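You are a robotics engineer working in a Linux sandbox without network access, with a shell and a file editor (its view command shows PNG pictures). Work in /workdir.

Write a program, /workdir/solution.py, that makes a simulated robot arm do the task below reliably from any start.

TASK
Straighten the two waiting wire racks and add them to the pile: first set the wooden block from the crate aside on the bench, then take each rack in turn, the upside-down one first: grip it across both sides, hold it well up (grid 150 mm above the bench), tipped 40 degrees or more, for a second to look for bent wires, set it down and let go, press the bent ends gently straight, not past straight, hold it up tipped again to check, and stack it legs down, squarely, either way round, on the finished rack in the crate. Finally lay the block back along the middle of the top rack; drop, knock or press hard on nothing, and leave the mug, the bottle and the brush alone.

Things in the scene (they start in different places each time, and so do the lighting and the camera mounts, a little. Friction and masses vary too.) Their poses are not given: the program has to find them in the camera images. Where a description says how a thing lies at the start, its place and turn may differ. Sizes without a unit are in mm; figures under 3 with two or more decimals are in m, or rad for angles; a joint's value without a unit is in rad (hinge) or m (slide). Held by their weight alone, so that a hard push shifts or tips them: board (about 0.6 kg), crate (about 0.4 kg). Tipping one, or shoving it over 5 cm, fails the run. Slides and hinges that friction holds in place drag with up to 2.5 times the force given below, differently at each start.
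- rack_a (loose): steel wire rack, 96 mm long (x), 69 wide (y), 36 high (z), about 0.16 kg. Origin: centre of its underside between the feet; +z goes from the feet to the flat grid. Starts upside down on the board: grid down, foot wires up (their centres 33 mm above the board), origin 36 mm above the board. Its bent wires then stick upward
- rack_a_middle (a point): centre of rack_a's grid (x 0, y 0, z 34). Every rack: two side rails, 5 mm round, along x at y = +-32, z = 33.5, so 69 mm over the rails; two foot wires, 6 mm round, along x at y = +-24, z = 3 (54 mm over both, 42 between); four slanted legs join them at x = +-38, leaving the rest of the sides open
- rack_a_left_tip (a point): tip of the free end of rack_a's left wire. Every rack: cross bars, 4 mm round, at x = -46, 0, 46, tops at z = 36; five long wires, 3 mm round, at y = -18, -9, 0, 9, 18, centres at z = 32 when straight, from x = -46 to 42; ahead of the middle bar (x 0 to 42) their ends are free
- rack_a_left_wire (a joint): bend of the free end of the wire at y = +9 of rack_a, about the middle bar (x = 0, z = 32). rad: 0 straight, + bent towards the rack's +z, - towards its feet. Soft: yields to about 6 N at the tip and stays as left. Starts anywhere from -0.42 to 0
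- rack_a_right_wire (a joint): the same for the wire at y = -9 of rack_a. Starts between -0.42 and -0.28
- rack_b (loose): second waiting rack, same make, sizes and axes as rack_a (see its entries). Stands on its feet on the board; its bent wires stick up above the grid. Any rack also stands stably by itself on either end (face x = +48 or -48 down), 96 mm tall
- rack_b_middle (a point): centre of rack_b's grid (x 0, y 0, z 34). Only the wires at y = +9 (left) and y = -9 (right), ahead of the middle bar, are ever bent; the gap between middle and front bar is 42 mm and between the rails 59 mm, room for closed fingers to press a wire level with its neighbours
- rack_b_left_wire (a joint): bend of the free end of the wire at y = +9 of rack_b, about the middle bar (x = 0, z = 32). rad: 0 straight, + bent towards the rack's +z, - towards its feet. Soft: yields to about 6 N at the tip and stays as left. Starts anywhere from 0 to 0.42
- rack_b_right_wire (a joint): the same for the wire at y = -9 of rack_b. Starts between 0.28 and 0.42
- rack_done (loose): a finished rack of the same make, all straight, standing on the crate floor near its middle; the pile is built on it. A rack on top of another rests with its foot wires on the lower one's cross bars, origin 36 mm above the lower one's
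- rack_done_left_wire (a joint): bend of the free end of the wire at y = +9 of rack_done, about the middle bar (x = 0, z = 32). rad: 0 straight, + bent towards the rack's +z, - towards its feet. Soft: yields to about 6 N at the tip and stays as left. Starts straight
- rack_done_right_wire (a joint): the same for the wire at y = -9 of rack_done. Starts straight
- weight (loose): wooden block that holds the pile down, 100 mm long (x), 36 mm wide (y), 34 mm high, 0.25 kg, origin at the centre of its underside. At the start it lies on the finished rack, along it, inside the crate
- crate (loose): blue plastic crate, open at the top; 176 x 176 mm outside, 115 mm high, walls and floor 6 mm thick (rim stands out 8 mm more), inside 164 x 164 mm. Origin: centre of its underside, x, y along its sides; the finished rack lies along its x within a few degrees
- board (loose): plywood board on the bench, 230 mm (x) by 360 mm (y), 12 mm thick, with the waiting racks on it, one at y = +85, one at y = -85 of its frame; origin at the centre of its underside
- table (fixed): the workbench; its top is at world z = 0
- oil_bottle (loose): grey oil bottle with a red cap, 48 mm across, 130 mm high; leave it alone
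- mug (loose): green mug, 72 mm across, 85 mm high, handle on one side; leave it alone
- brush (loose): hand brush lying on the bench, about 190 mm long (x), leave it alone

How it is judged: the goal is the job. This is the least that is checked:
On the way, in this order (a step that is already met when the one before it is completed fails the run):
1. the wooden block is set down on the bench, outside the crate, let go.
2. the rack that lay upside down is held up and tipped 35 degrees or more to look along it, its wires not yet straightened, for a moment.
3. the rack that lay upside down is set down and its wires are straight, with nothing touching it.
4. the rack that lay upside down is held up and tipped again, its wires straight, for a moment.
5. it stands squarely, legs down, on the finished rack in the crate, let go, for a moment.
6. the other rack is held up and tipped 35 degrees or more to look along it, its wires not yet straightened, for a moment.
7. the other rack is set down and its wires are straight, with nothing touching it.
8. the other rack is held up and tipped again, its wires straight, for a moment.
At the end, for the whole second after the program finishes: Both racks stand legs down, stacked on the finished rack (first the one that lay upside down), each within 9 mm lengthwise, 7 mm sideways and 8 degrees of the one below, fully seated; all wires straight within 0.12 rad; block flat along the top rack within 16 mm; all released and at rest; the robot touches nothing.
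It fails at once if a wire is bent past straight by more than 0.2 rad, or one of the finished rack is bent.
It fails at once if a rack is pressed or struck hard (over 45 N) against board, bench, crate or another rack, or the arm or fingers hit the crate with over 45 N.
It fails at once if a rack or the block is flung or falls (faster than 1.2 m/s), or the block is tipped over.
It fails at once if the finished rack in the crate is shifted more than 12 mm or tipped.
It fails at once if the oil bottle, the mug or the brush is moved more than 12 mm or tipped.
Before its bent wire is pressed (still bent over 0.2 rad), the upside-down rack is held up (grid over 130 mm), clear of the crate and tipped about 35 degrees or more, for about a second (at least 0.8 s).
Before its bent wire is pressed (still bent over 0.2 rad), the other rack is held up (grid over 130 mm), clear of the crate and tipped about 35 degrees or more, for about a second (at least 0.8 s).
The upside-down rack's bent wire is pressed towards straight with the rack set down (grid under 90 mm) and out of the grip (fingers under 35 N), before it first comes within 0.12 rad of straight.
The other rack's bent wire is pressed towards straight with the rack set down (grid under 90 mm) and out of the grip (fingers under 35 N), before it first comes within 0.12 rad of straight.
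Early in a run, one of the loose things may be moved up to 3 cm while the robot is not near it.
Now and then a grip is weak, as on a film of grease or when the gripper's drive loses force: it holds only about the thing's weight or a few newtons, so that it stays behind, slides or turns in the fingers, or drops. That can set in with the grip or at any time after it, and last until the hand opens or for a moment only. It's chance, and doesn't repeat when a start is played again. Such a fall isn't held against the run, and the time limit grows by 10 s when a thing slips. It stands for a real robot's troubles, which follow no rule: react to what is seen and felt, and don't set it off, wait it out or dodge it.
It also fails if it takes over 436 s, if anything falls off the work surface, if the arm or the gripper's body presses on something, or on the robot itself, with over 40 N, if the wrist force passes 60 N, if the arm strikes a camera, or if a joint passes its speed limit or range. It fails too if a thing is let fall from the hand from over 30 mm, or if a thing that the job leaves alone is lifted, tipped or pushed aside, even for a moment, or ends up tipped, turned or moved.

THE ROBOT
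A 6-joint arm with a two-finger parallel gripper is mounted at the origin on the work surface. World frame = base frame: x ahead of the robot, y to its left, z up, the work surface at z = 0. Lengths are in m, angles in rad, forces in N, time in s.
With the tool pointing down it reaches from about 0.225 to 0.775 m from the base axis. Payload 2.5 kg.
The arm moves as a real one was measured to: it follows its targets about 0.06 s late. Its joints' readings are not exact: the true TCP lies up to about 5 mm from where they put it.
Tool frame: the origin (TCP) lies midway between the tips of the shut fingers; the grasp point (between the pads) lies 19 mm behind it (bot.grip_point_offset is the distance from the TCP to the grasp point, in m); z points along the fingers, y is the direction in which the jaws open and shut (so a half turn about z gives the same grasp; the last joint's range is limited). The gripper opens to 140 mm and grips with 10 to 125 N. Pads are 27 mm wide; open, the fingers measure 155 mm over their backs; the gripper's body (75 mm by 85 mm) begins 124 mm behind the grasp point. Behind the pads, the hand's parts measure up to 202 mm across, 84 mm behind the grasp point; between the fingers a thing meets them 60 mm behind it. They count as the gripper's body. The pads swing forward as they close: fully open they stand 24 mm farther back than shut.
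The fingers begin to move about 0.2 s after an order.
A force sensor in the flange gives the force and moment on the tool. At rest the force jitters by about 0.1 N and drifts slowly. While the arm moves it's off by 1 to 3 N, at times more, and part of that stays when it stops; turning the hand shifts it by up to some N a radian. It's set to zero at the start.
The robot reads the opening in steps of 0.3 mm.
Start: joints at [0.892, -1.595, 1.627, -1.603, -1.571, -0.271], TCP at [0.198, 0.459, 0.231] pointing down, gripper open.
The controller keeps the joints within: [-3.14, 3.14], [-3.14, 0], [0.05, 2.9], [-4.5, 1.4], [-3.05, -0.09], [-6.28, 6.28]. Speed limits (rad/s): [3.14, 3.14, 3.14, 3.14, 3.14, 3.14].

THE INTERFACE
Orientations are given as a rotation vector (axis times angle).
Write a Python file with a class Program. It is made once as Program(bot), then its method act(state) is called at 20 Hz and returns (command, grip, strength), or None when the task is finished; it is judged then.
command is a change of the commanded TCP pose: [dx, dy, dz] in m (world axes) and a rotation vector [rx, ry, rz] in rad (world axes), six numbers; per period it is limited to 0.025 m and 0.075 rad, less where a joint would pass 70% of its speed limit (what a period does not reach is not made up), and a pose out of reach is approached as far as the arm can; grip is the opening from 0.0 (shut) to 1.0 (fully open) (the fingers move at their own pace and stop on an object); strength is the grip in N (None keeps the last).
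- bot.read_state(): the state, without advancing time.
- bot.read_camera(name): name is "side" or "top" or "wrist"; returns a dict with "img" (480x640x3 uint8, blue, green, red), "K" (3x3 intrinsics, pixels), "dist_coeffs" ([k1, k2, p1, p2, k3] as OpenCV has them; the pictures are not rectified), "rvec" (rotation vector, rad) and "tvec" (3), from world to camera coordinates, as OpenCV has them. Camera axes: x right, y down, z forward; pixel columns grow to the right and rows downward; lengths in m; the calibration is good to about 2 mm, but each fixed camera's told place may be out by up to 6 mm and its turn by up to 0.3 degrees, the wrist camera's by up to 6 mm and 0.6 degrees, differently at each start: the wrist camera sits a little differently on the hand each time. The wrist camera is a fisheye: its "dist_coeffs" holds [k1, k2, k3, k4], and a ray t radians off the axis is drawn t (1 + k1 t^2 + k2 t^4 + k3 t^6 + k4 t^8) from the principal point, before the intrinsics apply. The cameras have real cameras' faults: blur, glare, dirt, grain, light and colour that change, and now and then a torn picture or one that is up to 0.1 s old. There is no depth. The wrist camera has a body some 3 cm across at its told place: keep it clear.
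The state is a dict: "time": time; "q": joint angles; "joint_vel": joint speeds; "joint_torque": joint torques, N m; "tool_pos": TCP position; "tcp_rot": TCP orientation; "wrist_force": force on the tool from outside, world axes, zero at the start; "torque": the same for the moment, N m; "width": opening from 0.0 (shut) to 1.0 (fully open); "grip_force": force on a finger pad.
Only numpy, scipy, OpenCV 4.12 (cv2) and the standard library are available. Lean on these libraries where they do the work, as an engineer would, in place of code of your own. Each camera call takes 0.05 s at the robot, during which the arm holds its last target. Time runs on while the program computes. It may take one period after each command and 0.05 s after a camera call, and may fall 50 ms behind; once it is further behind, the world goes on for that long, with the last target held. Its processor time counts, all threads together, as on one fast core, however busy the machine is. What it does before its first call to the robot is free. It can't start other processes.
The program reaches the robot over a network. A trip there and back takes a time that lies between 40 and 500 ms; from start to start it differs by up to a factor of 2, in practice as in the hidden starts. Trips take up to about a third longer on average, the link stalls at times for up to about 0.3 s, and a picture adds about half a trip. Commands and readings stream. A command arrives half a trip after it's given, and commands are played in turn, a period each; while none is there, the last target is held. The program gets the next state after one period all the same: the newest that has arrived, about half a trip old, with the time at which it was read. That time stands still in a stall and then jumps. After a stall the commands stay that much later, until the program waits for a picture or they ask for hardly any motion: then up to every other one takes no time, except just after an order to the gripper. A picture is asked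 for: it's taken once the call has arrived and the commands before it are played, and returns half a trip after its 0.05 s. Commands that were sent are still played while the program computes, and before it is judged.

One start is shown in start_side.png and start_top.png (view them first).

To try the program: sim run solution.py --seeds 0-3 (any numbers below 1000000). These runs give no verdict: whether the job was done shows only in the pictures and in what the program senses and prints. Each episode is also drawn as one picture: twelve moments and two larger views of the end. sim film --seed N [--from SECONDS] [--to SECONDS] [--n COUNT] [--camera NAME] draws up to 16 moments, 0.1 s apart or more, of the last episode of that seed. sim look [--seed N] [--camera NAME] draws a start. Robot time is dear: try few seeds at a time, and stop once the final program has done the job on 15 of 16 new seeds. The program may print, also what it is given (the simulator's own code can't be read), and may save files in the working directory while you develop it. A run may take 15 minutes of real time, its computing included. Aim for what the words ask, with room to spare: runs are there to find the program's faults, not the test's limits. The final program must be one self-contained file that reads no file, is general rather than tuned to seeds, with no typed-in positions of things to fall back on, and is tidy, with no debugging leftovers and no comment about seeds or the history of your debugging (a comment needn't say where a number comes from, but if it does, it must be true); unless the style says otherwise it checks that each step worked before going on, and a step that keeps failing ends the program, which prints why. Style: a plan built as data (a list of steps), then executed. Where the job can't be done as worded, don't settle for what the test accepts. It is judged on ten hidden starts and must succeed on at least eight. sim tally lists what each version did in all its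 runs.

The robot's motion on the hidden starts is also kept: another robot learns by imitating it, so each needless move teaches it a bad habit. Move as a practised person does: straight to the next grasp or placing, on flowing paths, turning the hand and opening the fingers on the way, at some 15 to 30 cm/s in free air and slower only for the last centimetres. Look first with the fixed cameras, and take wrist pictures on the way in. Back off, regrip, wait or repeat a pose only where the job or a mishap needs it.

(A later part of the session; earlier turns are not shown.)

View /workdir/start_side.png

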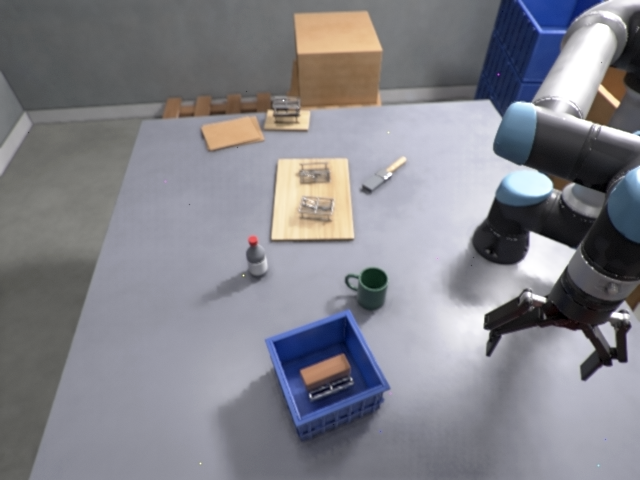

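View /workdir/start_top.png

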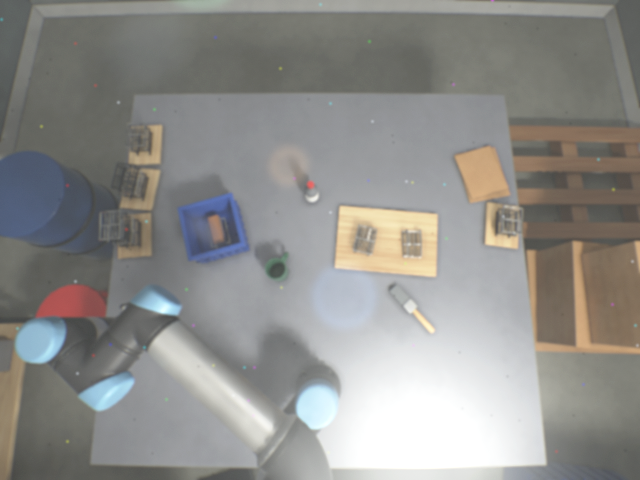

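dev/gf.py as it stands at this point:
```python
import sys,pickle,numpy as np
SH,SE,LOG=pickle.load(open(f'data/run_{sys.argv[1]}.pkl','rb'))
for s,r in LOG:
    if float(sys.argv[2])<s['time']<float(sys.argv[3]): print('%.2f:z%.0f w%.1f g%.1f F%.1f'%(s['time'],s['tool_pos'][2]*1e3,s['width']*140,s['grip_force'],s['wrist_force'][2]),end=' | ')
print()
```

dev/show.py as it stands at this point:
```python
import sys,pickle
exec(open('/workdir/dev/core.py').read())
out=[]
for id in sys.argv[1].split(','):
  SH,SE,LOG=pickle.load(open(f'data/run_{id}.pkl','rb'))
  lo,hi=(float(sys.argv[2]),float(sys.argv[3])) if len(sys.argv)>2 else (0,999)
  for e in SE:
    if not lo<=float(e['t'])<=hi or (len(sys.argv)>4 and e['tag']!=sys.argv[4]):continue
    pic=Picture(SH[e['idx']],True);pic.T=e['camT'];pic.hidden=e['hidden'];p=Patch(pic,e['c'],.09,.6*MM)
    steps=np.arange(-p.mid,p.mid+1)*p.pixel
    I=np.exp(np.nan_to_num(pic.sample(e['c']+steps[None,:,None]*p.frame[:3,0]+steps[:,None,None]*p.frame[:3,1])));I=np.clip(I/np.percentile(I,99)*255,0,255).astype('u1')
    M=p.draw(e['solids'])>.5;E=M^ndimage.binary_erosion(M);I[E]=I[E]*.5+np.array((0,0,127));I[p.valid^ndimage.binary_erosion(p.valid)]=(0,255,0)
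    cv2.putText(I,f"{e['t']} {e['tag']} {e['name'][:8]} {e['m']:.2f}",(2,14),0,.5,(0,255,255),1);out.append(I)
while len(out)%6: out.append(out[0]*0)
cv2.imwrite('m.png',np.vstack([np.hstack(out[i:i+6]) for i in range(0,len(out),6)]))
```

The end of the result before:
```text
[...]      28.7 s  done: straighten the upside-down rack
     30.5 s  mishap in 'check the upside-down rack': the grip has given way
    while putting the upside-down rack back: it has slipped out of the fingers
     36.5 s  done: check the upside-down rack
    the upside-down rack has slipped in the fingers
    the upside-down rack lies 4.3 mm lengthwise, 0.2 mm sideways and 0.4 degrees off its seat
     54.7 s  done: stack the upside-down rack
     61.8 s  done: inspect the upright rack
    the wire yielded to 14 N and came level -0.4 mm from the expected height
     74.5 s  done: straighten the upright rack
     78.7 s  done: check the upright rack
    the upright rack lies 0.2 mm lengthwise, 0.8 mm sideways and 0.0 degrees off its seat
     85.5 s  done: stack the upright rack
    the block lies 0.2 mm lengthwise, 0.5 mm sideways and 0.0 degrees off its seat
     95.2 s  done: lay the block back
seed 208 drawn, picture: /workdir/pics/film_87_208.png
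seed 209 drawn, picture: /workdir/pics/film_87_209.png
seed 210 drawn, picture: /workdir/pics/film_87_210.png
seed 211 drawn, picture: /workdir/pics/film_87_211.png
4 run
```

```bash
cd /workdir && sim film --seed 211 --from 37 --to 52 --n 16 --camera wrist; sim film --seed 210 --from 4 --to 19 --n 16 --camera side; grep -h "held upside" log4.txt logx[1-4].txt | awk '$1>36' | cut -c1-110 | head -40
```

```text
picture: /workdir/pics/part_2_211.png
picture: /workdir/pics/part_3_210.png
     41.8 held upside-down rack m 0.45 d [0.06 0.29 3.51] ang 1.8 gain 0.048
     50.5 held upside-down rack m 0.64 d [-0.15 -0.28  0.  ] ang 0.3 gain 0.006
     39.4 held upside-down rack m 0.67 d [1.14 0.21 0.  ] ang 0.5 gain 0.027
     37.9 held upside-down rack m 0.89 d [-0.06  0.36 -0.  ] ang 0.0 gain 0.006
     50.6 held upside-down rack m 0.58 d [1.06 0.25 0.  ] ang 0.2 gain 0.016
     37.3 held upside-down rack m 0.65 d [-0.04  0.03 -0.  ] ang 0.0 gain 0.001
     46.4 held upside-down rack m 0.60 d [ 1.69  0.51 -2.51] ang 2.0 gain 0.076
     41.8 held upside-down rack m 0.45 d [0.06 0.29 3.51] ang 1.8 gain 0.048
     50.5 held upside-down rack m 0.64 d [-0.15 -0.28  0.  ] ang 0.3 gain 0.006
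     39.4 held upside-down rack m 0.67 d [1.14 0.21 0.  ] ang 0.5 gain 0.027
     37.9 held upside-down rack m 0.89 d [-0.06  0.36 -0.  ] ang 0.0 gain 0.006
     50.6 held upside-down rack m 0.58 d [1.06 0.25 0.  ] ang 0.2 gain 0.016
     37.3 held upside-down rack m 0.65 d [-0.04  0.03 -0.  ] ang 0.0 gain 0.001
     46.4 held upside-down rack m 0.60 d [ 1.69  0.51 -2.51] ang 2.0 gain 0.076
```

View /workdir/pics/part_2_211.png

View /workdir/pics/part_3_210.png

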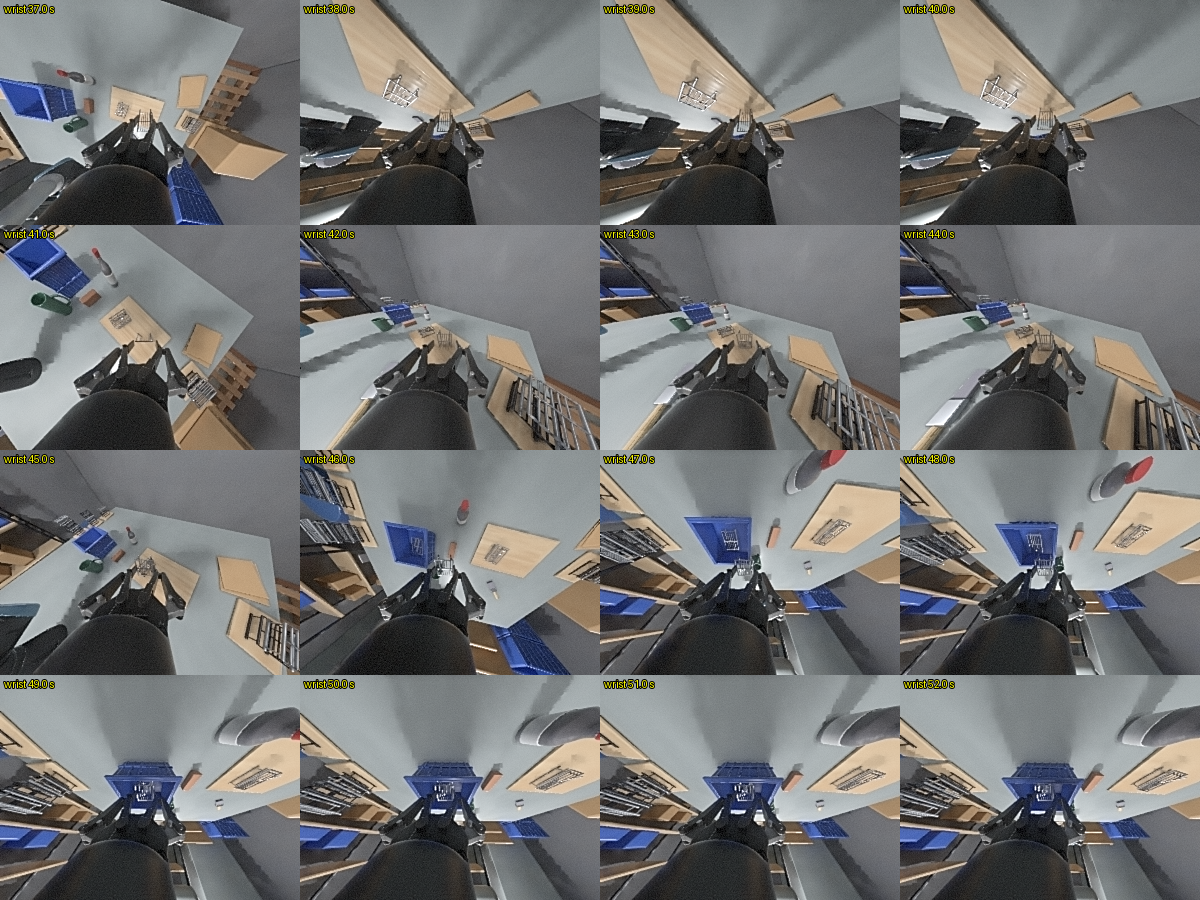

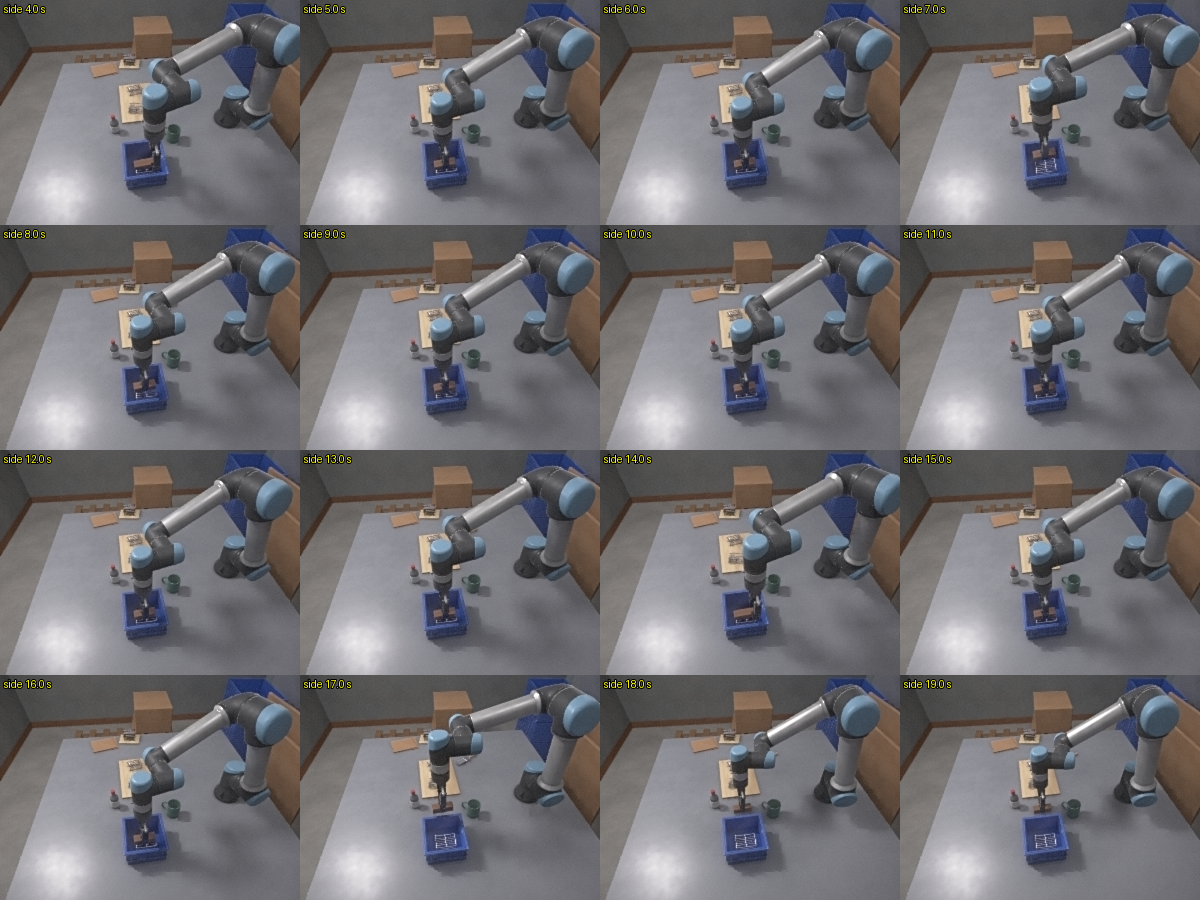

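```bash
cd /workdir && sim run solution.py --seeds 212-215 > fin4.txt 2>&1; grep -v "done: \(survey\|insp\|straig\|check\|stack\|set\)" fin4.txt
```

```text
seed 212: ran (102.95 s, 2.2 s of it while the program computed)
  peaks (forces smoothed over 0.04 s; joint_speed as a share of its limit): {'wrist_N': 25.26, 'joint_speed': 0.49}
  printed:
     14.1 s  mishap in 'inspect the upside-down rack': the grip has given way
    the wire yielded to 13 N and came level +1.5 mm from the expected height
     40.9 s  mishap in 'check the upside-down rack': the grip has given way
    the upside-down rack has slipped in the fingers
    the upside-down rack lies 2.8 mm lengthwise, 0.2 mm sideways and 0.1 degrees off its seat
    the wire yielded to 15 N and came level -0.5 mm from the expected height
    the upright rack lies 0.3 mm lengthwise, 0.2 mm sideways and 0.2 degrees off its seat
    the block lies 0.2 mm lengthwise, 0.1 mm sideways and 0.0 degrees off its seat
    101.5 s  done: lay the block back
seed 213: ran (86.76 s, 1.4 s of it while the program computed)
  peaks (forces smoothed over 0.04 s; joint_speed as a share of its limit): {'wrist_N': 21.97, 'joint_speed': 0.52}
  printed:
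    the wire yielded to 14 N and came level +1.4 mm from the expected height
    the upside-down rack lies 2.4 mm lengthwise, 0.9 mm sideways and 0.2 degrees off its seat
    the wire yielded to 8 N and came level -0.4 mm from the expected height
    the upright rack lies 1.4 mm lengthwise, 0.8 mm sideways and 0.1 degrees off its seat
    the block lies 0.9 mm lengthwise, 0.8 mm sideways and 0.0 degrees off its seat
     85.3 s  done: lay the block back
seed 214: ran (93.42 s, 1.52 s of it while the program computed)
  peaks (forces smoothed over 0.04 s; joint_speed as a share of its limit): {'wrist_N': 23.09, 'joint_speed': 0.52}
  printed:
      5.6 s  mishap in 'set the block aside': the grip has given way
    the block has slipped in the fingers
    the wire yielded to 9 N and came level +1.0 mm from the expected height
    the upside-down rack lies 1.4 mm lengthwise, 2.1 mm sideways and 0.2 degrees off its seat
    the wire yielded to 15 N and came level +0.2 mm from the expected height
    the upright rack lies 0.4 mm lengthwise, 0.9 mm sideways and 0.3 degrees off its seat
    the block lies 0.0 mm lengthwise, 0.6 mm sideways and 0.3 degrees off its seat
     92.0 s  done: lay the block back
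seed 215: ran (95.15 s, 1.24 s of it while the program computed)
  peaks (forces smoothed over 0.04 s; joint_speed as a share of its limit): {'wrist_N': 24.41, 'joint_speed': 0.51}
  printed:
      6.2 s  mishap in 'set the block aside': the grip has given way
    while putting the block back: it has slipped out of the fingers
      9.7 s  mishap in 'set the block aside': the grip has given way
    while putting the block back: it has slipped out of the fingers
    the wire yielded to 7 N and came level +0.9 mm from the expected height
    the upside-down rack lies 5.1 mm lengthwise, 0.6 mm sideways and 0.8 degrees off its seat
    the wire yielded to 14 N and came level +0.3 mm from the expected height
    the upright rack lies 1.1 mm lengthwise, 0.5 mm sideways and 0.2 degrees off its seat
    the block lies 0.5 mm lengthwise, 0.7 mm sideways and 0.1 degrees off its seat
     93.7 s  done: lay the block back
seed 212 drawn, picture: /workdir/pics/film_91_212.png
seed 213 drawn, picture: /workdir/pics/film_91_213.png
seed 214 drawn, picture: /workdir/pics/film_91_214.png
seed 215 drawn, picture: /workdir/pics/film_91_215.png
4 run
```

```bash
cd /workdir && sed -i 's/_mp()\[:2\]/_mp()[:3]/' dev/short.py && sim run dev/short.py --seeds 210,212,214,215 > l.txt 2>&1; grep -v "measure\|front\|calib" l.txt | cut -c1-150; cat > dev/gf.py <<'E'
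import pickle,sys,numpy as np
for id in sys.argv[1:]:
    SH,SE,LOG=pickle.load(open(f'data/run_{id}.pkl','rb'))
    g=np.array([s['grip_force'] for s,r in LOG]);w=np.array([s['width']*140 for s,r in LOG]);t=np.array([s['time'] for s,r in LOG])
    from scipy import ndimage
    lab,n=ndimage.label(g>5)
    for i in range(1,n+1):
        k=np.flatnonzero(lab==i)
        if len(k)>10: print(id,'%.1f'%t[k[0]],'w %.1f'%np.median(w[k]),np.round(g[k][:45],1).tolist())
E
python3 dev/gf.py $(grep -o 'id [0-9]*' l.txt | cut -d' ' -f2)
```

```text
seed 210: ran (27.53 s, 1.12 s of it while the program computed)
  peaks (forces smoothed over 0.04 s; joint_speed as a share of its limit): {'wrist_N': 20.38, 'joint_speed': 0.49}
  printed:
    id 22891847760
      0.0 s  done: survey the bench
      8.9 touch block 0.01 False True
      9.3 s  done: set the block aside
     13.0 s  mishap in 'inspect the upside-down rack': the grip has given way
     13.8 held upside-down rack m 0.90 d [-0.75  0.37 11.04] ang 0.8 gain 0.388
    the upside-down rack has slipped in the fingers
     15.3 held upside-down rack m 0.90 d [ 0. -0.  0.] ang 0.0 gain 0.000
     19.9 touch upside-down rack 1.69 False True
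     24.5 held upside-down rack m 0.75 d [-0.87  0.32 -0.  ] ang 0.1 gain 0.003
     25.9 s  done: inspect the upside-down rack
seed 212: ran (18.09 s, 0.42 s of it while the program computed)
  peaks (forces smoothed over 0.04 s; joint_speed as a share of its limit): {'wrist_N': 17.98, 'joint_speed': 0.39}
  printed:
    id 22891861911
      0.0 s  done: survey the bench
      8.9 touch block 0.22 False True
      9.3 s  done: set the block aside
     15.1 held upside-down rack m 0.79 d [-0.06  0.05 -0.  ] ang 0.5 gain 0.024
     16.5 s  done: inspect the upside-down rack
seed 214: ran (29.12 s, 1.03 s of it while the program computed)
  peaks (forces smoothed over 0.04 s; joint_speed as a share of its limit): {'wrist_N': 16.67, 'joint_speed': 0.49}
  printed:
    id 22891848049
      0.0 s  done: survey the bench
      5.8 s  mishap in 'set the block aside': the grip has given way
      6.8 held block m 0.68 d [-5.52 -1.33  3.38] ang 13.2 gain 0.082
    the block has slipped in the fingers
      8.7 held block m 0.76 d [-1.01 -0.23  4.79] ang 2.5 gain 0.044
    the block has slipped in the fingers
     10.4 held block m 0.77 d [ 0.08 -0.08 -0.  ] ang 0.0 gain 0.004
     14.1 touch block 4.68 False True
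     20.8 touch block 0.16 False True
     21.2 s  done: set the block aside
     26.2 held upside-down rack m 0.67 d [-1.16 -0.09  0.  ] ang 0.3 gain 0.014
     27.6 s  done: inspect the upside-down rack
seed 215: ran (25.6 s, 0.58 s of it while the program computed)
  peaks (forces smoothed over 0.04 s; joint_speed as a share of its limit): {'wrist_N': 14.4, 'joint_speed': 0.5}
  printed:
    id 22891846221
      0.0 s  done: survey the bench
      8.5 touch block 0.07 False True
      8.9 s  done: set the block aside
     13.3 s  mishap in 'inspect the upside-down rack': the grip has given way
     14.3 held upside-down rack m 0.82 d [1.07 0.61 0.51] ang 2.3 gain 0.043
     18.2 touch upside-down rack 3.71 False True
     22.7 held upside-down rack m 0.80 d [-0.57  0.21  0.  ] ang 0.3 gain 0.019
     24.0 s  done: inspect the upside-down rack
seed 210 drawn, picture: /workdir/pics/film_95_210.png
seed 212 drawn, picture: /workdir/pics/film_95_212.png
seed 214 drawn, picture: /workdir/pics/film_95_214.png
seed 215 drawn, picture: /workdir/pics/film_95_215.png
4 run
22891847760 5.8 w 35.6 [12.9, 12.9, 12.9, 12.9, 12.9, 12.9, 12.9, 12.9, 12.7, 12.7, 12.7, 12.7, 12.7, 12.7, 12.7, 12.7, 12.7, 12.7, 12.7, 12.7, 12.7, 12.7, 12.7, 12.7, 12.7, 12.7, 12.7, 12.7, 12.7, 12.7, 12.7, 12.7, 12.7, 12.7, 12.7, 12.7, 12.7, 12.7, 12.7, 12.7, 12.7, 12.7, 12.7, 12.7, 12.7]
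22891847760 12.7 w 52.9 [12.6, 12.7, 12.7, 12.7, 12.6, 12.6, 9.7, 8.5, 8.2, 8.1, 7.9, 7.5, 6.7, 12.8, 12.8, 12.8, 12.8, 12.8, 12.8, 12.8, 12.8, 12.8, 12.8, 12.8, 12.8, 12.8, 12.8, 12.8, 12.8, 12.8, 12.8, 12.8, 12.8, 12.8, 12.8, 12.8, 12.8, 12.8, 12.8, 12.8, 12.8, 12.8, 12.8, 12.8, 12.8]
22891847760 22.9 w 53.2 [12.4, 12.4, 12.4, 12.4, 12.4, 12.4, 12.4, 12.3, 12.2, 12.2, 12.2, 12.2, 12.2, 12.2, 12.2, 12.2, 12.2, 12.2, 12.2, 12.2, 12.2, 12.2, 12.2, 12.2, 12.2, 12.2, 12.2, 12.2, 12.2, 12.2, 12.2, 12.2, 12.2, 12.2, 12.2, 12.2, 12.2, 12.2, 12.2, 12.2, 12.2, 12.2, 12.2, 12.2, 12.2]
22891861911 5.7 w 35.6 [12.0, 12.0, 12.0, 12.0, 12.0, 12.0, 12.0, 12.0, 11.9, 11.7, 11.7, 11.7, 11.7, 11.7, 11.7, 11.7, 11.7, 11.7, 11.7, 11.7, 11.7, 11.7, 11.7, 11.7, 11.7, 11.7, 11.7, 11.7, 11.7, 11.7, 11.7, 11.7, 11.7, 11.7, 11.7, 11.7, 11.7, 11.7, 11.7, 11.7, 11.7, 11.7, 11.7, 11.7, 11.7]
22891861911 13.8 w 53.2 [12.8, 12.8, 12.8, 12.8, 12.8, 12.8, 12.8, 12.8, 12.7, 12.6, 12.6, 12.6, 12.6, 12.6, 12.6, 12.6, 12.6, 12.6, 12.6, 12.6, 12.6, 12.6, 12.6, 12.6, 12.6, 12.6, 12.6, 12.6, 12.6, 12.6, 12.6, 12.6, 12.6, 12.6, 12.6, 12.6, 12.6, 12.6, 12.6, 12.6, 12.6, 12.6, 12.6, 12.6, 12.6]
22891848049 5.3 w 35.3 [12.8, 12.8, 12.8, 12.8, 12.8, 12.8, 12.8, 12.5, 12.5, 12.0, 12.1, 12.1, 12.1, 12.1, 12.1, 12.2, 12.1, 12.1, 12.1, 12.1, 12.1, 12.1, 12.1, 12.1, 12.1, 12.1, 12.1, 12.1, 12.1, 12.1, 12.1, 12.1, 12.1, 12.1, 12.1, 12.1, 12.1, 12.1, 12.1, 12.1, 12.1, 12.1, 12.1, 12.1, 12.1]
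22891848049 17.8 w 35.6 [12.7, 12.7, 12.7, 12.7, 12.7, 12.7, 12.7, 12.5, 12.4, 12.4, 12.4, 12.4, 12.4, 12.4, 12.4, 12.4, 12.4, 12.4, 12.4, 12.4, 12.4, 12.4, 12.4, 12.4, 12.4, 12.4, 12.4, 12.4, 12.4, 12.4, 12.4, 12.4, 12.4, 12.4, 12.4, 12.4, 12.4, 12.4, 12.4, 12.4, 12.4, 12.4, 12.4, 12.4, 12.4]
22891848049 24.8 w 53.2 [13.4, 13.1, 13.1, 13.1, 13.1, 13.1, 13.0, 12.9, 12.9, 12.9, 12.9, 12.9, 12.9, 12.9, 12.9, 12.9, 12.9, 12.9, 12.9, 12.9, 12.9, 12.9, 12.9, 12.9, 12.9, 12.9, 12.9, 12.9, 12.9, 12.9, 12.9, 12.9, 12.9, 12.9, 12.9, 12.9, 12.9, 12.9, 12.9, 12.9, 12.9, 12.9, 12.9, 12.9, 12.9]
22891846221 5.4 w 35.6 [12.4, 12.4, 12.4, 12.4, 12.4, 12.4, 12.4, 12.3, 12.1, 12.0, 12.0, 12.0, 12.0, 12.0, 12.0, 12.1, 12.1, 12.1, 12.1, 12.1, 12.1, 12.1, 12.1, 12.1, 12.1, 12.1, 12.1, 12.1, 12.1, 12.1, 12.1, 12.1, 12.1, 12.1, 12.1, 12.1, 12.1, 12.0, 12.0, 12.0, 12.0, 12.0, 12.0, 12.0, 12.0]
22891846221 12.8 w 53.2 [12.9, 12.9, 12.9, 12.9, 12.9, 12.9, 12.9, 12.7, 12.7, 12.5, 11.8, 11.8, 11.8, 11.8, 11.8, 11.8, 11.8, 11.8, 11.8, 11.8, 11.8, 11.8, 11.8, 11.8, 11.8, 11.8, 11.8, 11.8, 11.8, 11.8, 11.8, 11.8, 11.8, 11.8, 11.8, 11.8, 11.8, 11.8, 11.8, 11.8, 11.8, 11.8, 11.8, 11.8, 11.8]
22891846221 21.2 w 53.2 [12.4, 12.4, 12.4, 12.4, 12.4, 12.4, 12.3, 12.2, 12.1, 12.1, 12.1, 12.1, 12.1, 12.1, 12.1, 12.1, 12.1, 12.1, 12.1, 12.1, 12.2, 12.2, 12.2, 12.2, 12.2, 12.2, 12.2, 12.2, 12.2, 12.2, 12.2, 12.2, 12.2, 12.2, 12.2, 12.2, 12.2, 12.2, 12.2, 12.2, 12.2, 12.2, 12.2, 12.2, 12.2]
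```

```bash
cd /workdir && cat > dev/gf2.py <<'E'
import pickle,glob,numpy as np
from scipy import ndimage
rows=[]
for f in sorted(glob.glob('data/run_*.pkl')):
    SH,SE,LOG=pickle.load(open(f,'rb'))
    if not any(r is not None and r[2]==10.0 for s,r in LOG[:20]): continue
    g=np.array([s['grip_force'] for s,r in LOG]);w=np.array([s['width']*140 for s,r in LOG])
    lab,n=ndimage.label((g>5)&(w>25)); j=0
    for i in range(1,n+1):
        k=np.flatnonzero(lab==i)
        if len(k)>25:
            x=g[k][:25]; j+=1
            rows.append((round(w[k[3]]/17),j,(np.maximum.accumulate(x)-x).max()))
for c in (2,3,4): print(c,np.round(sorted(r[2] for r in rows if r[0]==c),2).tolist())
print([(r[0],r[1],round(r[2],1)) for r in rows if r[2]>.7])
E
python3 dev/gf2.py
```

```text
2 [0.26, 0.26, 0.26, 0.28, 0.3, 0.32, 0.32, 0.33, 0.33, 0.33, 0.35, 0.35, 0.36, 0.37, 0.37, 0.4, 0.41, 0.41, 0.42, 0.43, 0.44, 0.44, 0.45, 0.48, 0.49, 0.6, 0.61, 0.74, 0.86, 2.0, 2.56, 2.6]
3 [0.17, 0.18, 0.18, 0.18, 0.18, 0.18, 0.19, 0.19, 0.19, 0.19, 0.19, 0.2, 0.2, 0.2, 0.21, 0.21, 0.21, 0.22, 0.22, 0.23, 0.23, 0.24, 0.26, 0.37, 0.53, 0.57, 0.61, 1.13, 5.93]
4 [0.09, 0.12, 0.12, 0.13, 0.13, 0.13, 0.14, 0.15, 0.17, 0.18, 0.19, 0.2, 0.21, 0.21, 0.21, 0.21, 0.21, 0.21, 0.21, 0.22, 0.22, 0.22, 0.23, 0.23, 0.24, 0.24, 0.25, 0.25, 0.26, 0.26, 0.26, 0.3, 0.31, 0.31, 0.42, 0.48, 0.61, 0.63]
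[(2, 2, np.float64(2.6)), (2, 2, np.float64(2.6)), (2, 2, np.float64(2.0)), (2, 1, np.float64(0.7)), (3, 2, np.float64(1.1)), (3, 2, np.float64(5.9)), (2, 1, np.float64(0.9))]
```

```bash
cd /workdir && sim run solution.py --seeds 216-219 > fin5.txt 2>&1; grep -v "done: \(survey\|insp\|straig\|check\|stack\|set\)" fin5.txt; sim tally | tail -12; python3 - <<'E'
import cv2,glob,numpy as np
t=[]
for s in range(204,220):
    f=sorted(glob.glob(f'pics/film_*_{s}.png'),key=lambda f:int(f.split('_')[1]))
    f=[x for x in f if int(x.split('_')[1])!=95][-1]
    I=cv2.imread(f)
    a=cv2.resize(I[0:225,0:300],(300,225)); b=I[450:675,900:1200]; c=cv2.resize(I[840:945,220:360],(300,225),interpolation=cv2.INTER_CUBIC)
    x=np.hstack([a,b,c]).copy(); cv2.putText(x,str(s),(250,20),0,.6,(0,255,255),2); t.append(x)
cv2.imwrite('m.png',np.vstack([np.hstack(t[i:i+2]) for i in range(0,8,2)]))
cv2.imwrite('m2.png',np.vstack([np.hstack(t[i:i+2]) for i in range(8,16,2)]))
E
```

View /workdir/m.png

View /workdir/m2.png

```text
seed 216: ran (96.87 s, 0.92 s of it while the program computed)
  peaks (forces smoothed over 0.04 s; joint_speed as a share of its limit): {'wrist_N': 27.16, 'joint_speed': 0.51}
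  printed:
    the wire yielded to 12 N and came level +0.9 mm from the expected height
    the upside-down rack lies 1.3 mm lengthwise, 0.6 mm sideways and 0.4 degrees off its seat
    the wire yielded to 15 N and came level +0.2 mm from the expected height
     68.5 s  mishap in 'check the upright rack': the grip has given way
    while putting the upright rack back: it has slipped out of the fingers
     72.3 s  mishap in 'check the upright rack': the grip has given way
    while putting the upright rack back: it has slipped out of the fingers
    the upright rack lies 1.4 mm lengthwise, 0.4 mm sideways and 0.1 degrees off its seat
    the block lies 0.1 mm lengthwise, 0.2 mm sideways and 0.0 degrees off its seat
     95.4 s  done: lay the block back
seed 217: ran (93.17 s, 0.84 s of it while the program computed)
  peaks (forces smoothed over 0.04 s; joint_speed as a share of its limit): {'wrist_N': 21.92, 'joint_speed': 0.51}
  printed:
     13.7 s  mishap in 'inspect the upside-down rack': the grip has given way
    while putting the upside-down rack back: it has slipped out of the fingers
    the wire yielded to 7 N and came level +1.2 mm from the expected height
    the upside-down rack lies 2.3 mm lengthwise, 0.9 mm sideways and 0.7 degrees off its seat
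    the wire yielded to 13 N and came level +0.2 mm from the expected height
    the upright rack lies 0.7 mm lengthwise, 0.6 mm sideways and 0.1 degrees off its seat
    the block lies 0.4 mm lengthwise, 1.0 mm sideways and 0.0 degrees off its seat
     91.7 s  done: lay the block back
seed 218: ran (91.58 s, 1.27 s of it while the program computed)
  peaks (forces smoothed over 0.04 s; joint_speed as a share of its limit): {'wrist_N': 26.84, 'joint_speed': 0.47}
  printed:
      5.9 s  mishap in 'set the block aside': the grip has given way
    while putting the block back: it has slipped out of the fingers
    the wire yielded to 15 N and came level +1.2 mm from the expected height
     32.7 s  mishap in 'check the upside-down rack': the grip has given way
    while putting the upside-down rack back: it has slipped out of the fingers
    the upside-down rack lies 1.1 mm lengthwise, 1.1 mm sideways and 0.3 degrees off its seat
    the wire yielded to 11 N and came level -0.3 mm from the expected height
    the upright rack lies 0.5 mm lengthwise, 0.8 mm sideways and 0.3 degrees off its seat
    the block lies 1.0 mm lengthwise, 1.1 mm sideways and 0.6 degrees off its seat
     90.2 s  done: lay the block back
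seed 219: ran (85.28 s, 0.96 s of it while the program computed)
  peaks (forces smoothed over 0.04 s; joint_speed as a share of its limit): {'wrist_N': 21.64, 'joint_speed': 0.51}
  printed:
    the wire yielded to 12 N and came level +1.4 mm from the expected height
    the upside-down rack lies 2.1 mm lengthwise, 0.9 mm sideways and 0.4 degrees off its seat
    the wire yielded to 11 N and came level -0.3 mm from the expected height
    the upright rack lies 1.3 mm lengthwise, 0.8 mm sideways and 0.0 degrees off its seat
    the block lies 0.2 mm lengthwise, 0.5 mm sideways and 0.2 degrees off its seat
     83.9 s  done: lay the block back
seed 216 drawn, picture: /workdir/pics/film_99_216.png
seed 217 drawn, picture: /workdir/pics/film_99_217.png
seed 218 drawn, picture: /workdir/pics/film_99_218.png
seed 219 drawn, picture: /workdir/pics/film_99_219.png
4 run
version 9, dev/x1.py: 1 runs, on seeds 31; peak wrist force 21 N, highest fall 84 mm, largest shift of a thing to be left alone 0 mm
version 10, dev/x3.py: 1 runs, on seeds 33; peak wrist force 34 N, highest fall 83 mm, largest shift of a thing to be left alone 1 mm
version 11, dev/x2.py: 1 runs, on seeds 32; peak wrist force 26 N, highest fall 81 mm, largest shift of a thing to be left alone 0 mm
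version 12, dev/x3.py: 1 runs, on seeds 43; peak wrist force 25 N, highest fall 94 mm, largest shift of a thing to be left alone 0 mm
version 13, dev/x4.py: 1 runs, on seeds 44; peak wrist force 23 N, highest fall 0 mm, largest shift of a thing to be left alone 0 mm
version 14, dev/x1.py: 1 runs, on seeds 41; peak wrist force 25 N, highest fall 70 mm, largest shift of a thing to be left alone 1 mm
version 15, dev/x2.py: 1 runs, on seeds 42; peak wrist force 22 N, highest fall 30 mm, largest shift of a thing to be left alone 0 mm
version 16, solution.py: 4 runs, on seeds 200-203; peak wrist force 24 N, highest fall 0 mm, largest shift of a thing to be left alone 0 mm
version 17, dev/short.py: 1 runs, on seeds 203; peak wrist force 17 N, highest fall 0 mm, largest shift of a thing to be left alone 0 mm
version 18, dev/short.py: 1 runs, on seeds 203; peak wrist force 16 N, highest fall 0 mm, largest shift of a thing to be left alone 0 mm
version 19, solution.py as it stands: 16 runs, on seeds 204-219; peak wrist force 28 N, highest fall 7 mm, largest shift of a thing to be left alone 0 mm
version 20, dev/short.py: 4 runs, on seeds 210,212,214-215; peak wrist force 20 N, highest fall 2 mm, largest shift of a thing to be left alone 0 mm
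```

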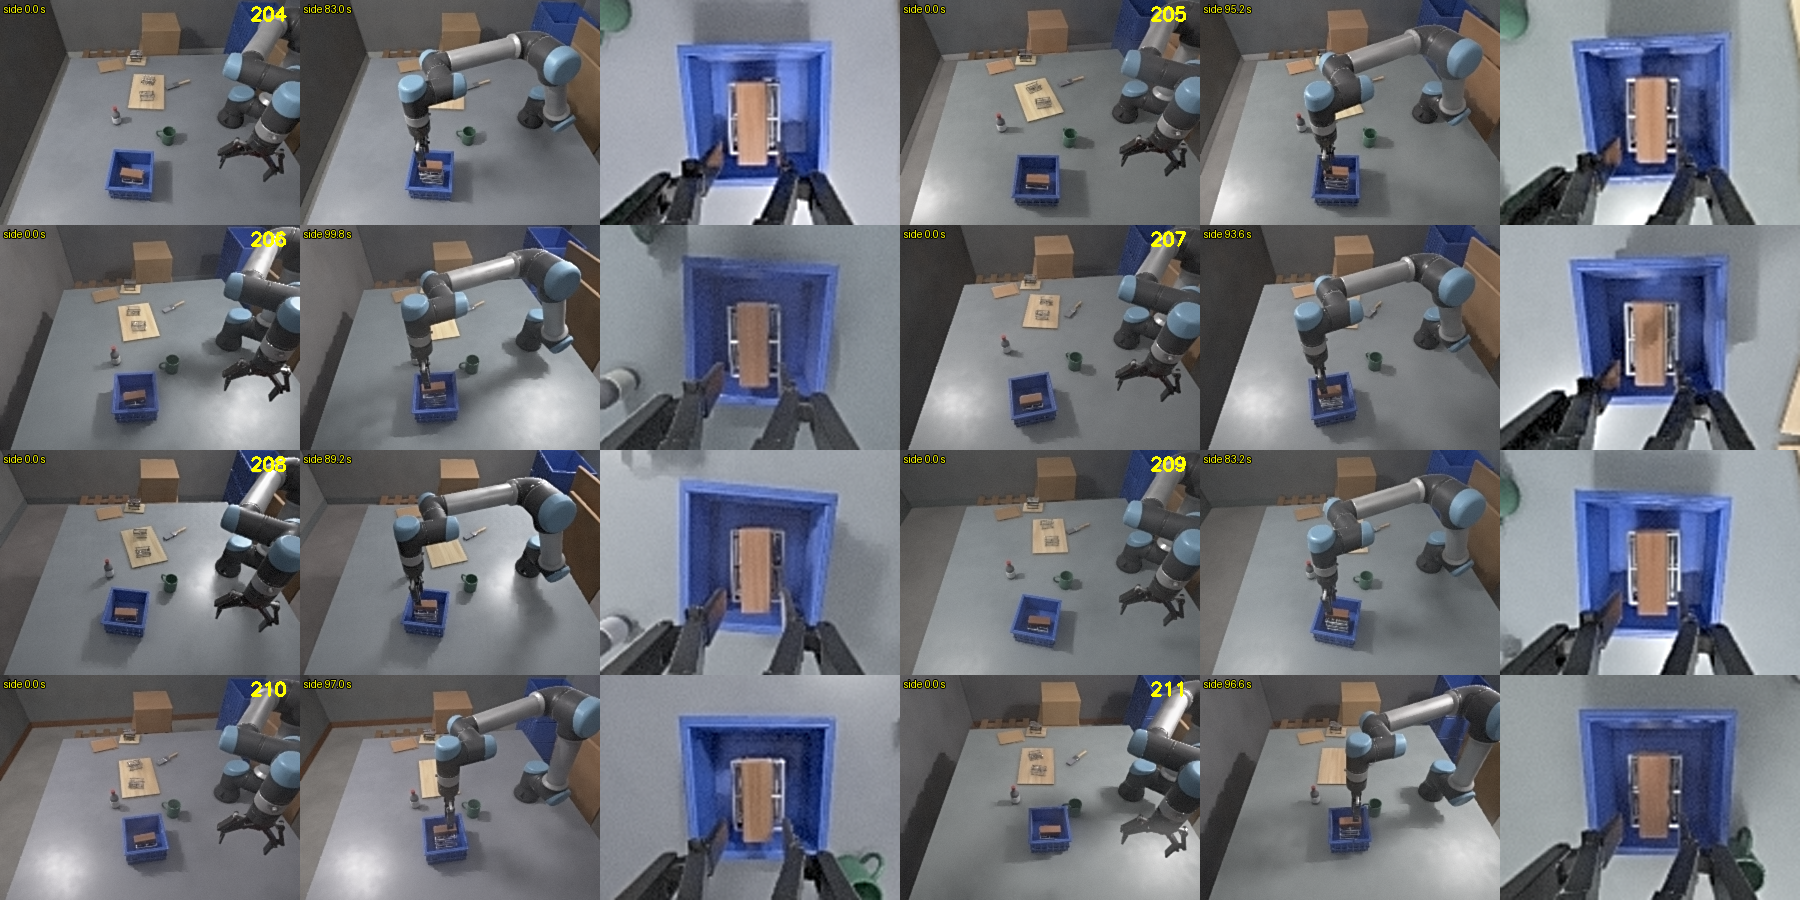

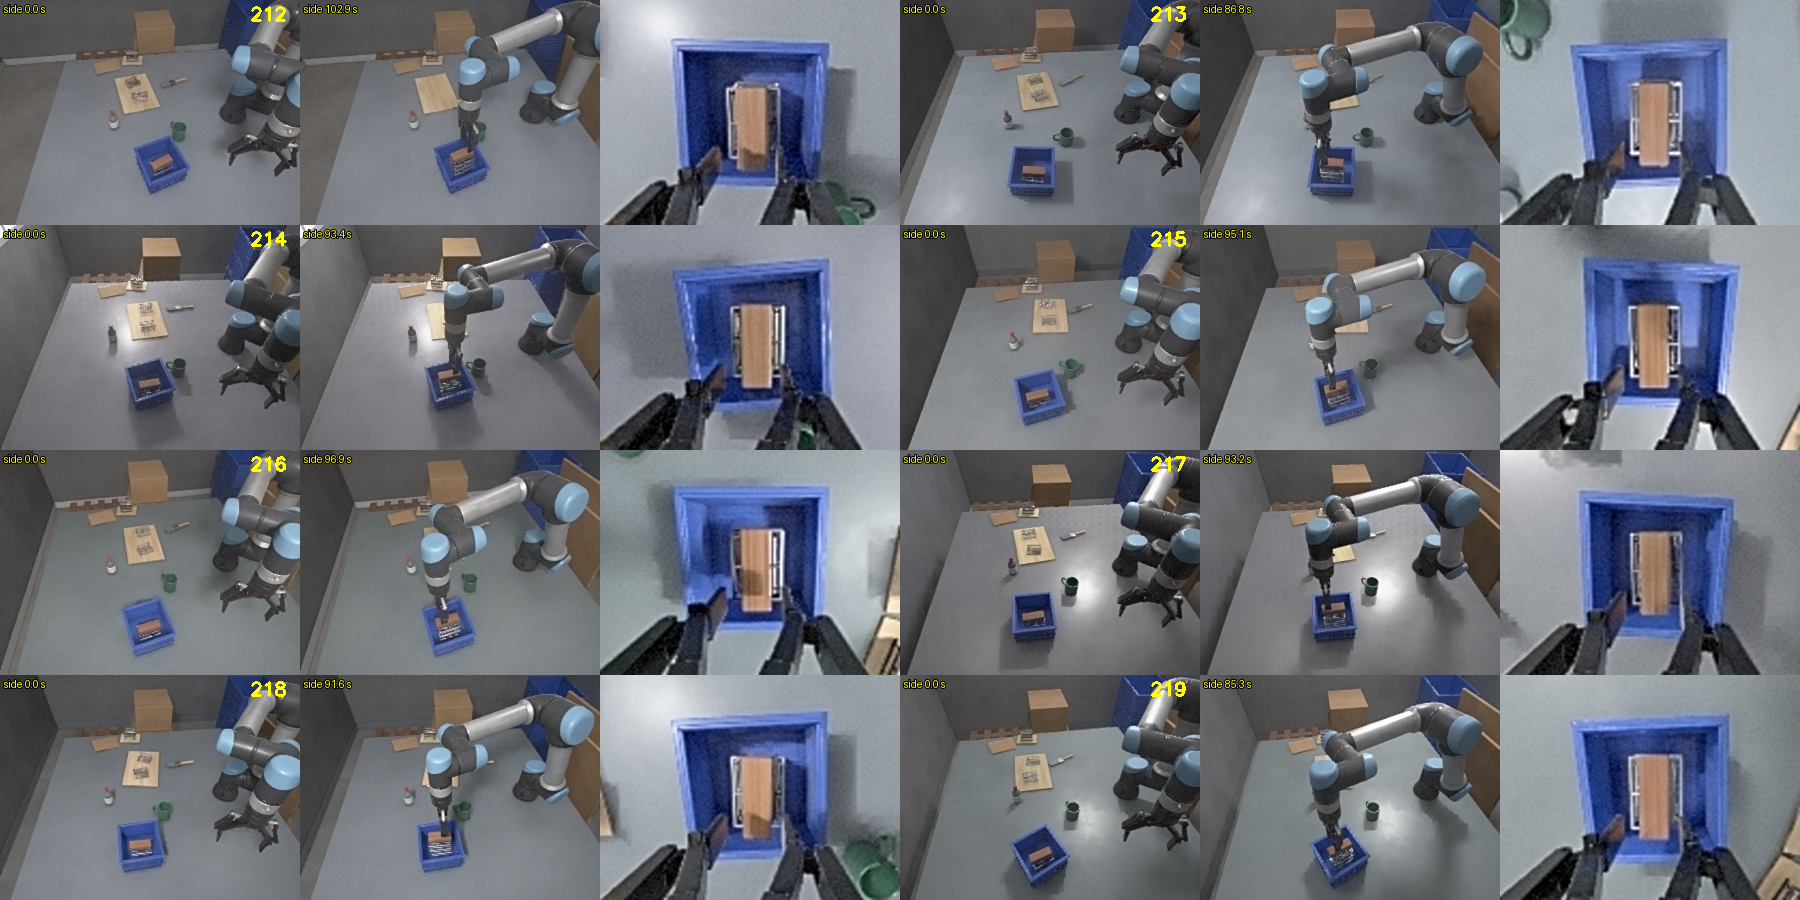

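```bash
cd /workdir && grep -n -i "seed\|trace\|debug\|pickle\|open(" solution.py; wc -l solution.py; sim tally; cat fin[2-5].txt | grep -c "done: lay the block"; cat fin[2-5].txt | grep -c mishap; cat fin[2-5].txt | grep -c "slipped out"
```

```text
1484 solution.py
versions 1-8: 66 runs
version 9, dev/x1.py: 1 runs, on seeds 31; peak wrist force 21 N, highest fall 84 mm, largest shift of a thing to be left alone 0 mm
version 10, dev/x3.py: 1 runs, on seeds 33; peak wrist force 34 N, highest fall 83 mm, largest shift of a thing to be left alone 1 mm
version 11, dev/x2.py: 1 runs, on seeds 32; peak wrist force 26 N, highest fall 81 mm, largest shift of a thing to be left alone 0 mm
version 12, dev/x3.py: 1 runs, on seeds 43; peak wrist force 25 N, highest fall 94 mm, largest shift of a thing to be left alone 0 mm
version 13, dev/x4.py: 1 runs, on seeds 44; peak wrist force 23 N, highest fall 0 mm, largest shift of a thing to be left alone 0 mm
version 14, dev/x1.py: 1 runs, on seeds 41; peak wrist force 25 N, highest fall 70 mm, largest shift of a thing to be left alone 1 mm
version 15, dev/x2.py: 1 runs, on seeds 42; peak wrist force 22 N, highest fall 30 mm, largest shift of a thing to be left alone 0 mm
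version 16, solution.py: 4 runs, on seeds 200-203; peak wrist force 24 N, highest fall 0 mm, largest shift of a thing to be left alone 0 mm
version 17, dev/short.py: 1 runs, on seeds 203; peak wrist force 17 N, highest fall 0 mm, largest shift of a thing to be left alone 0 mm
version 18, dev/short.py: 1 runs, on seeds 203; peak wrist force 16 N, highest fall 0 mm, largest shift of a thing to be left alone 0 mm
version 19, solution.py as it stands: 16 runs, on seeds 204-219; peak wrist force 28 N, highest fall 7 mm, largest shift of a thing to be left alone 0 mm
version 20, dev/short.py: 4 runs, on seeds 210,212,214-215; peak wrist force 20 N, highest fall 2 mm, largest shift of a thing to be left alone 0 mm
16
15
9
```

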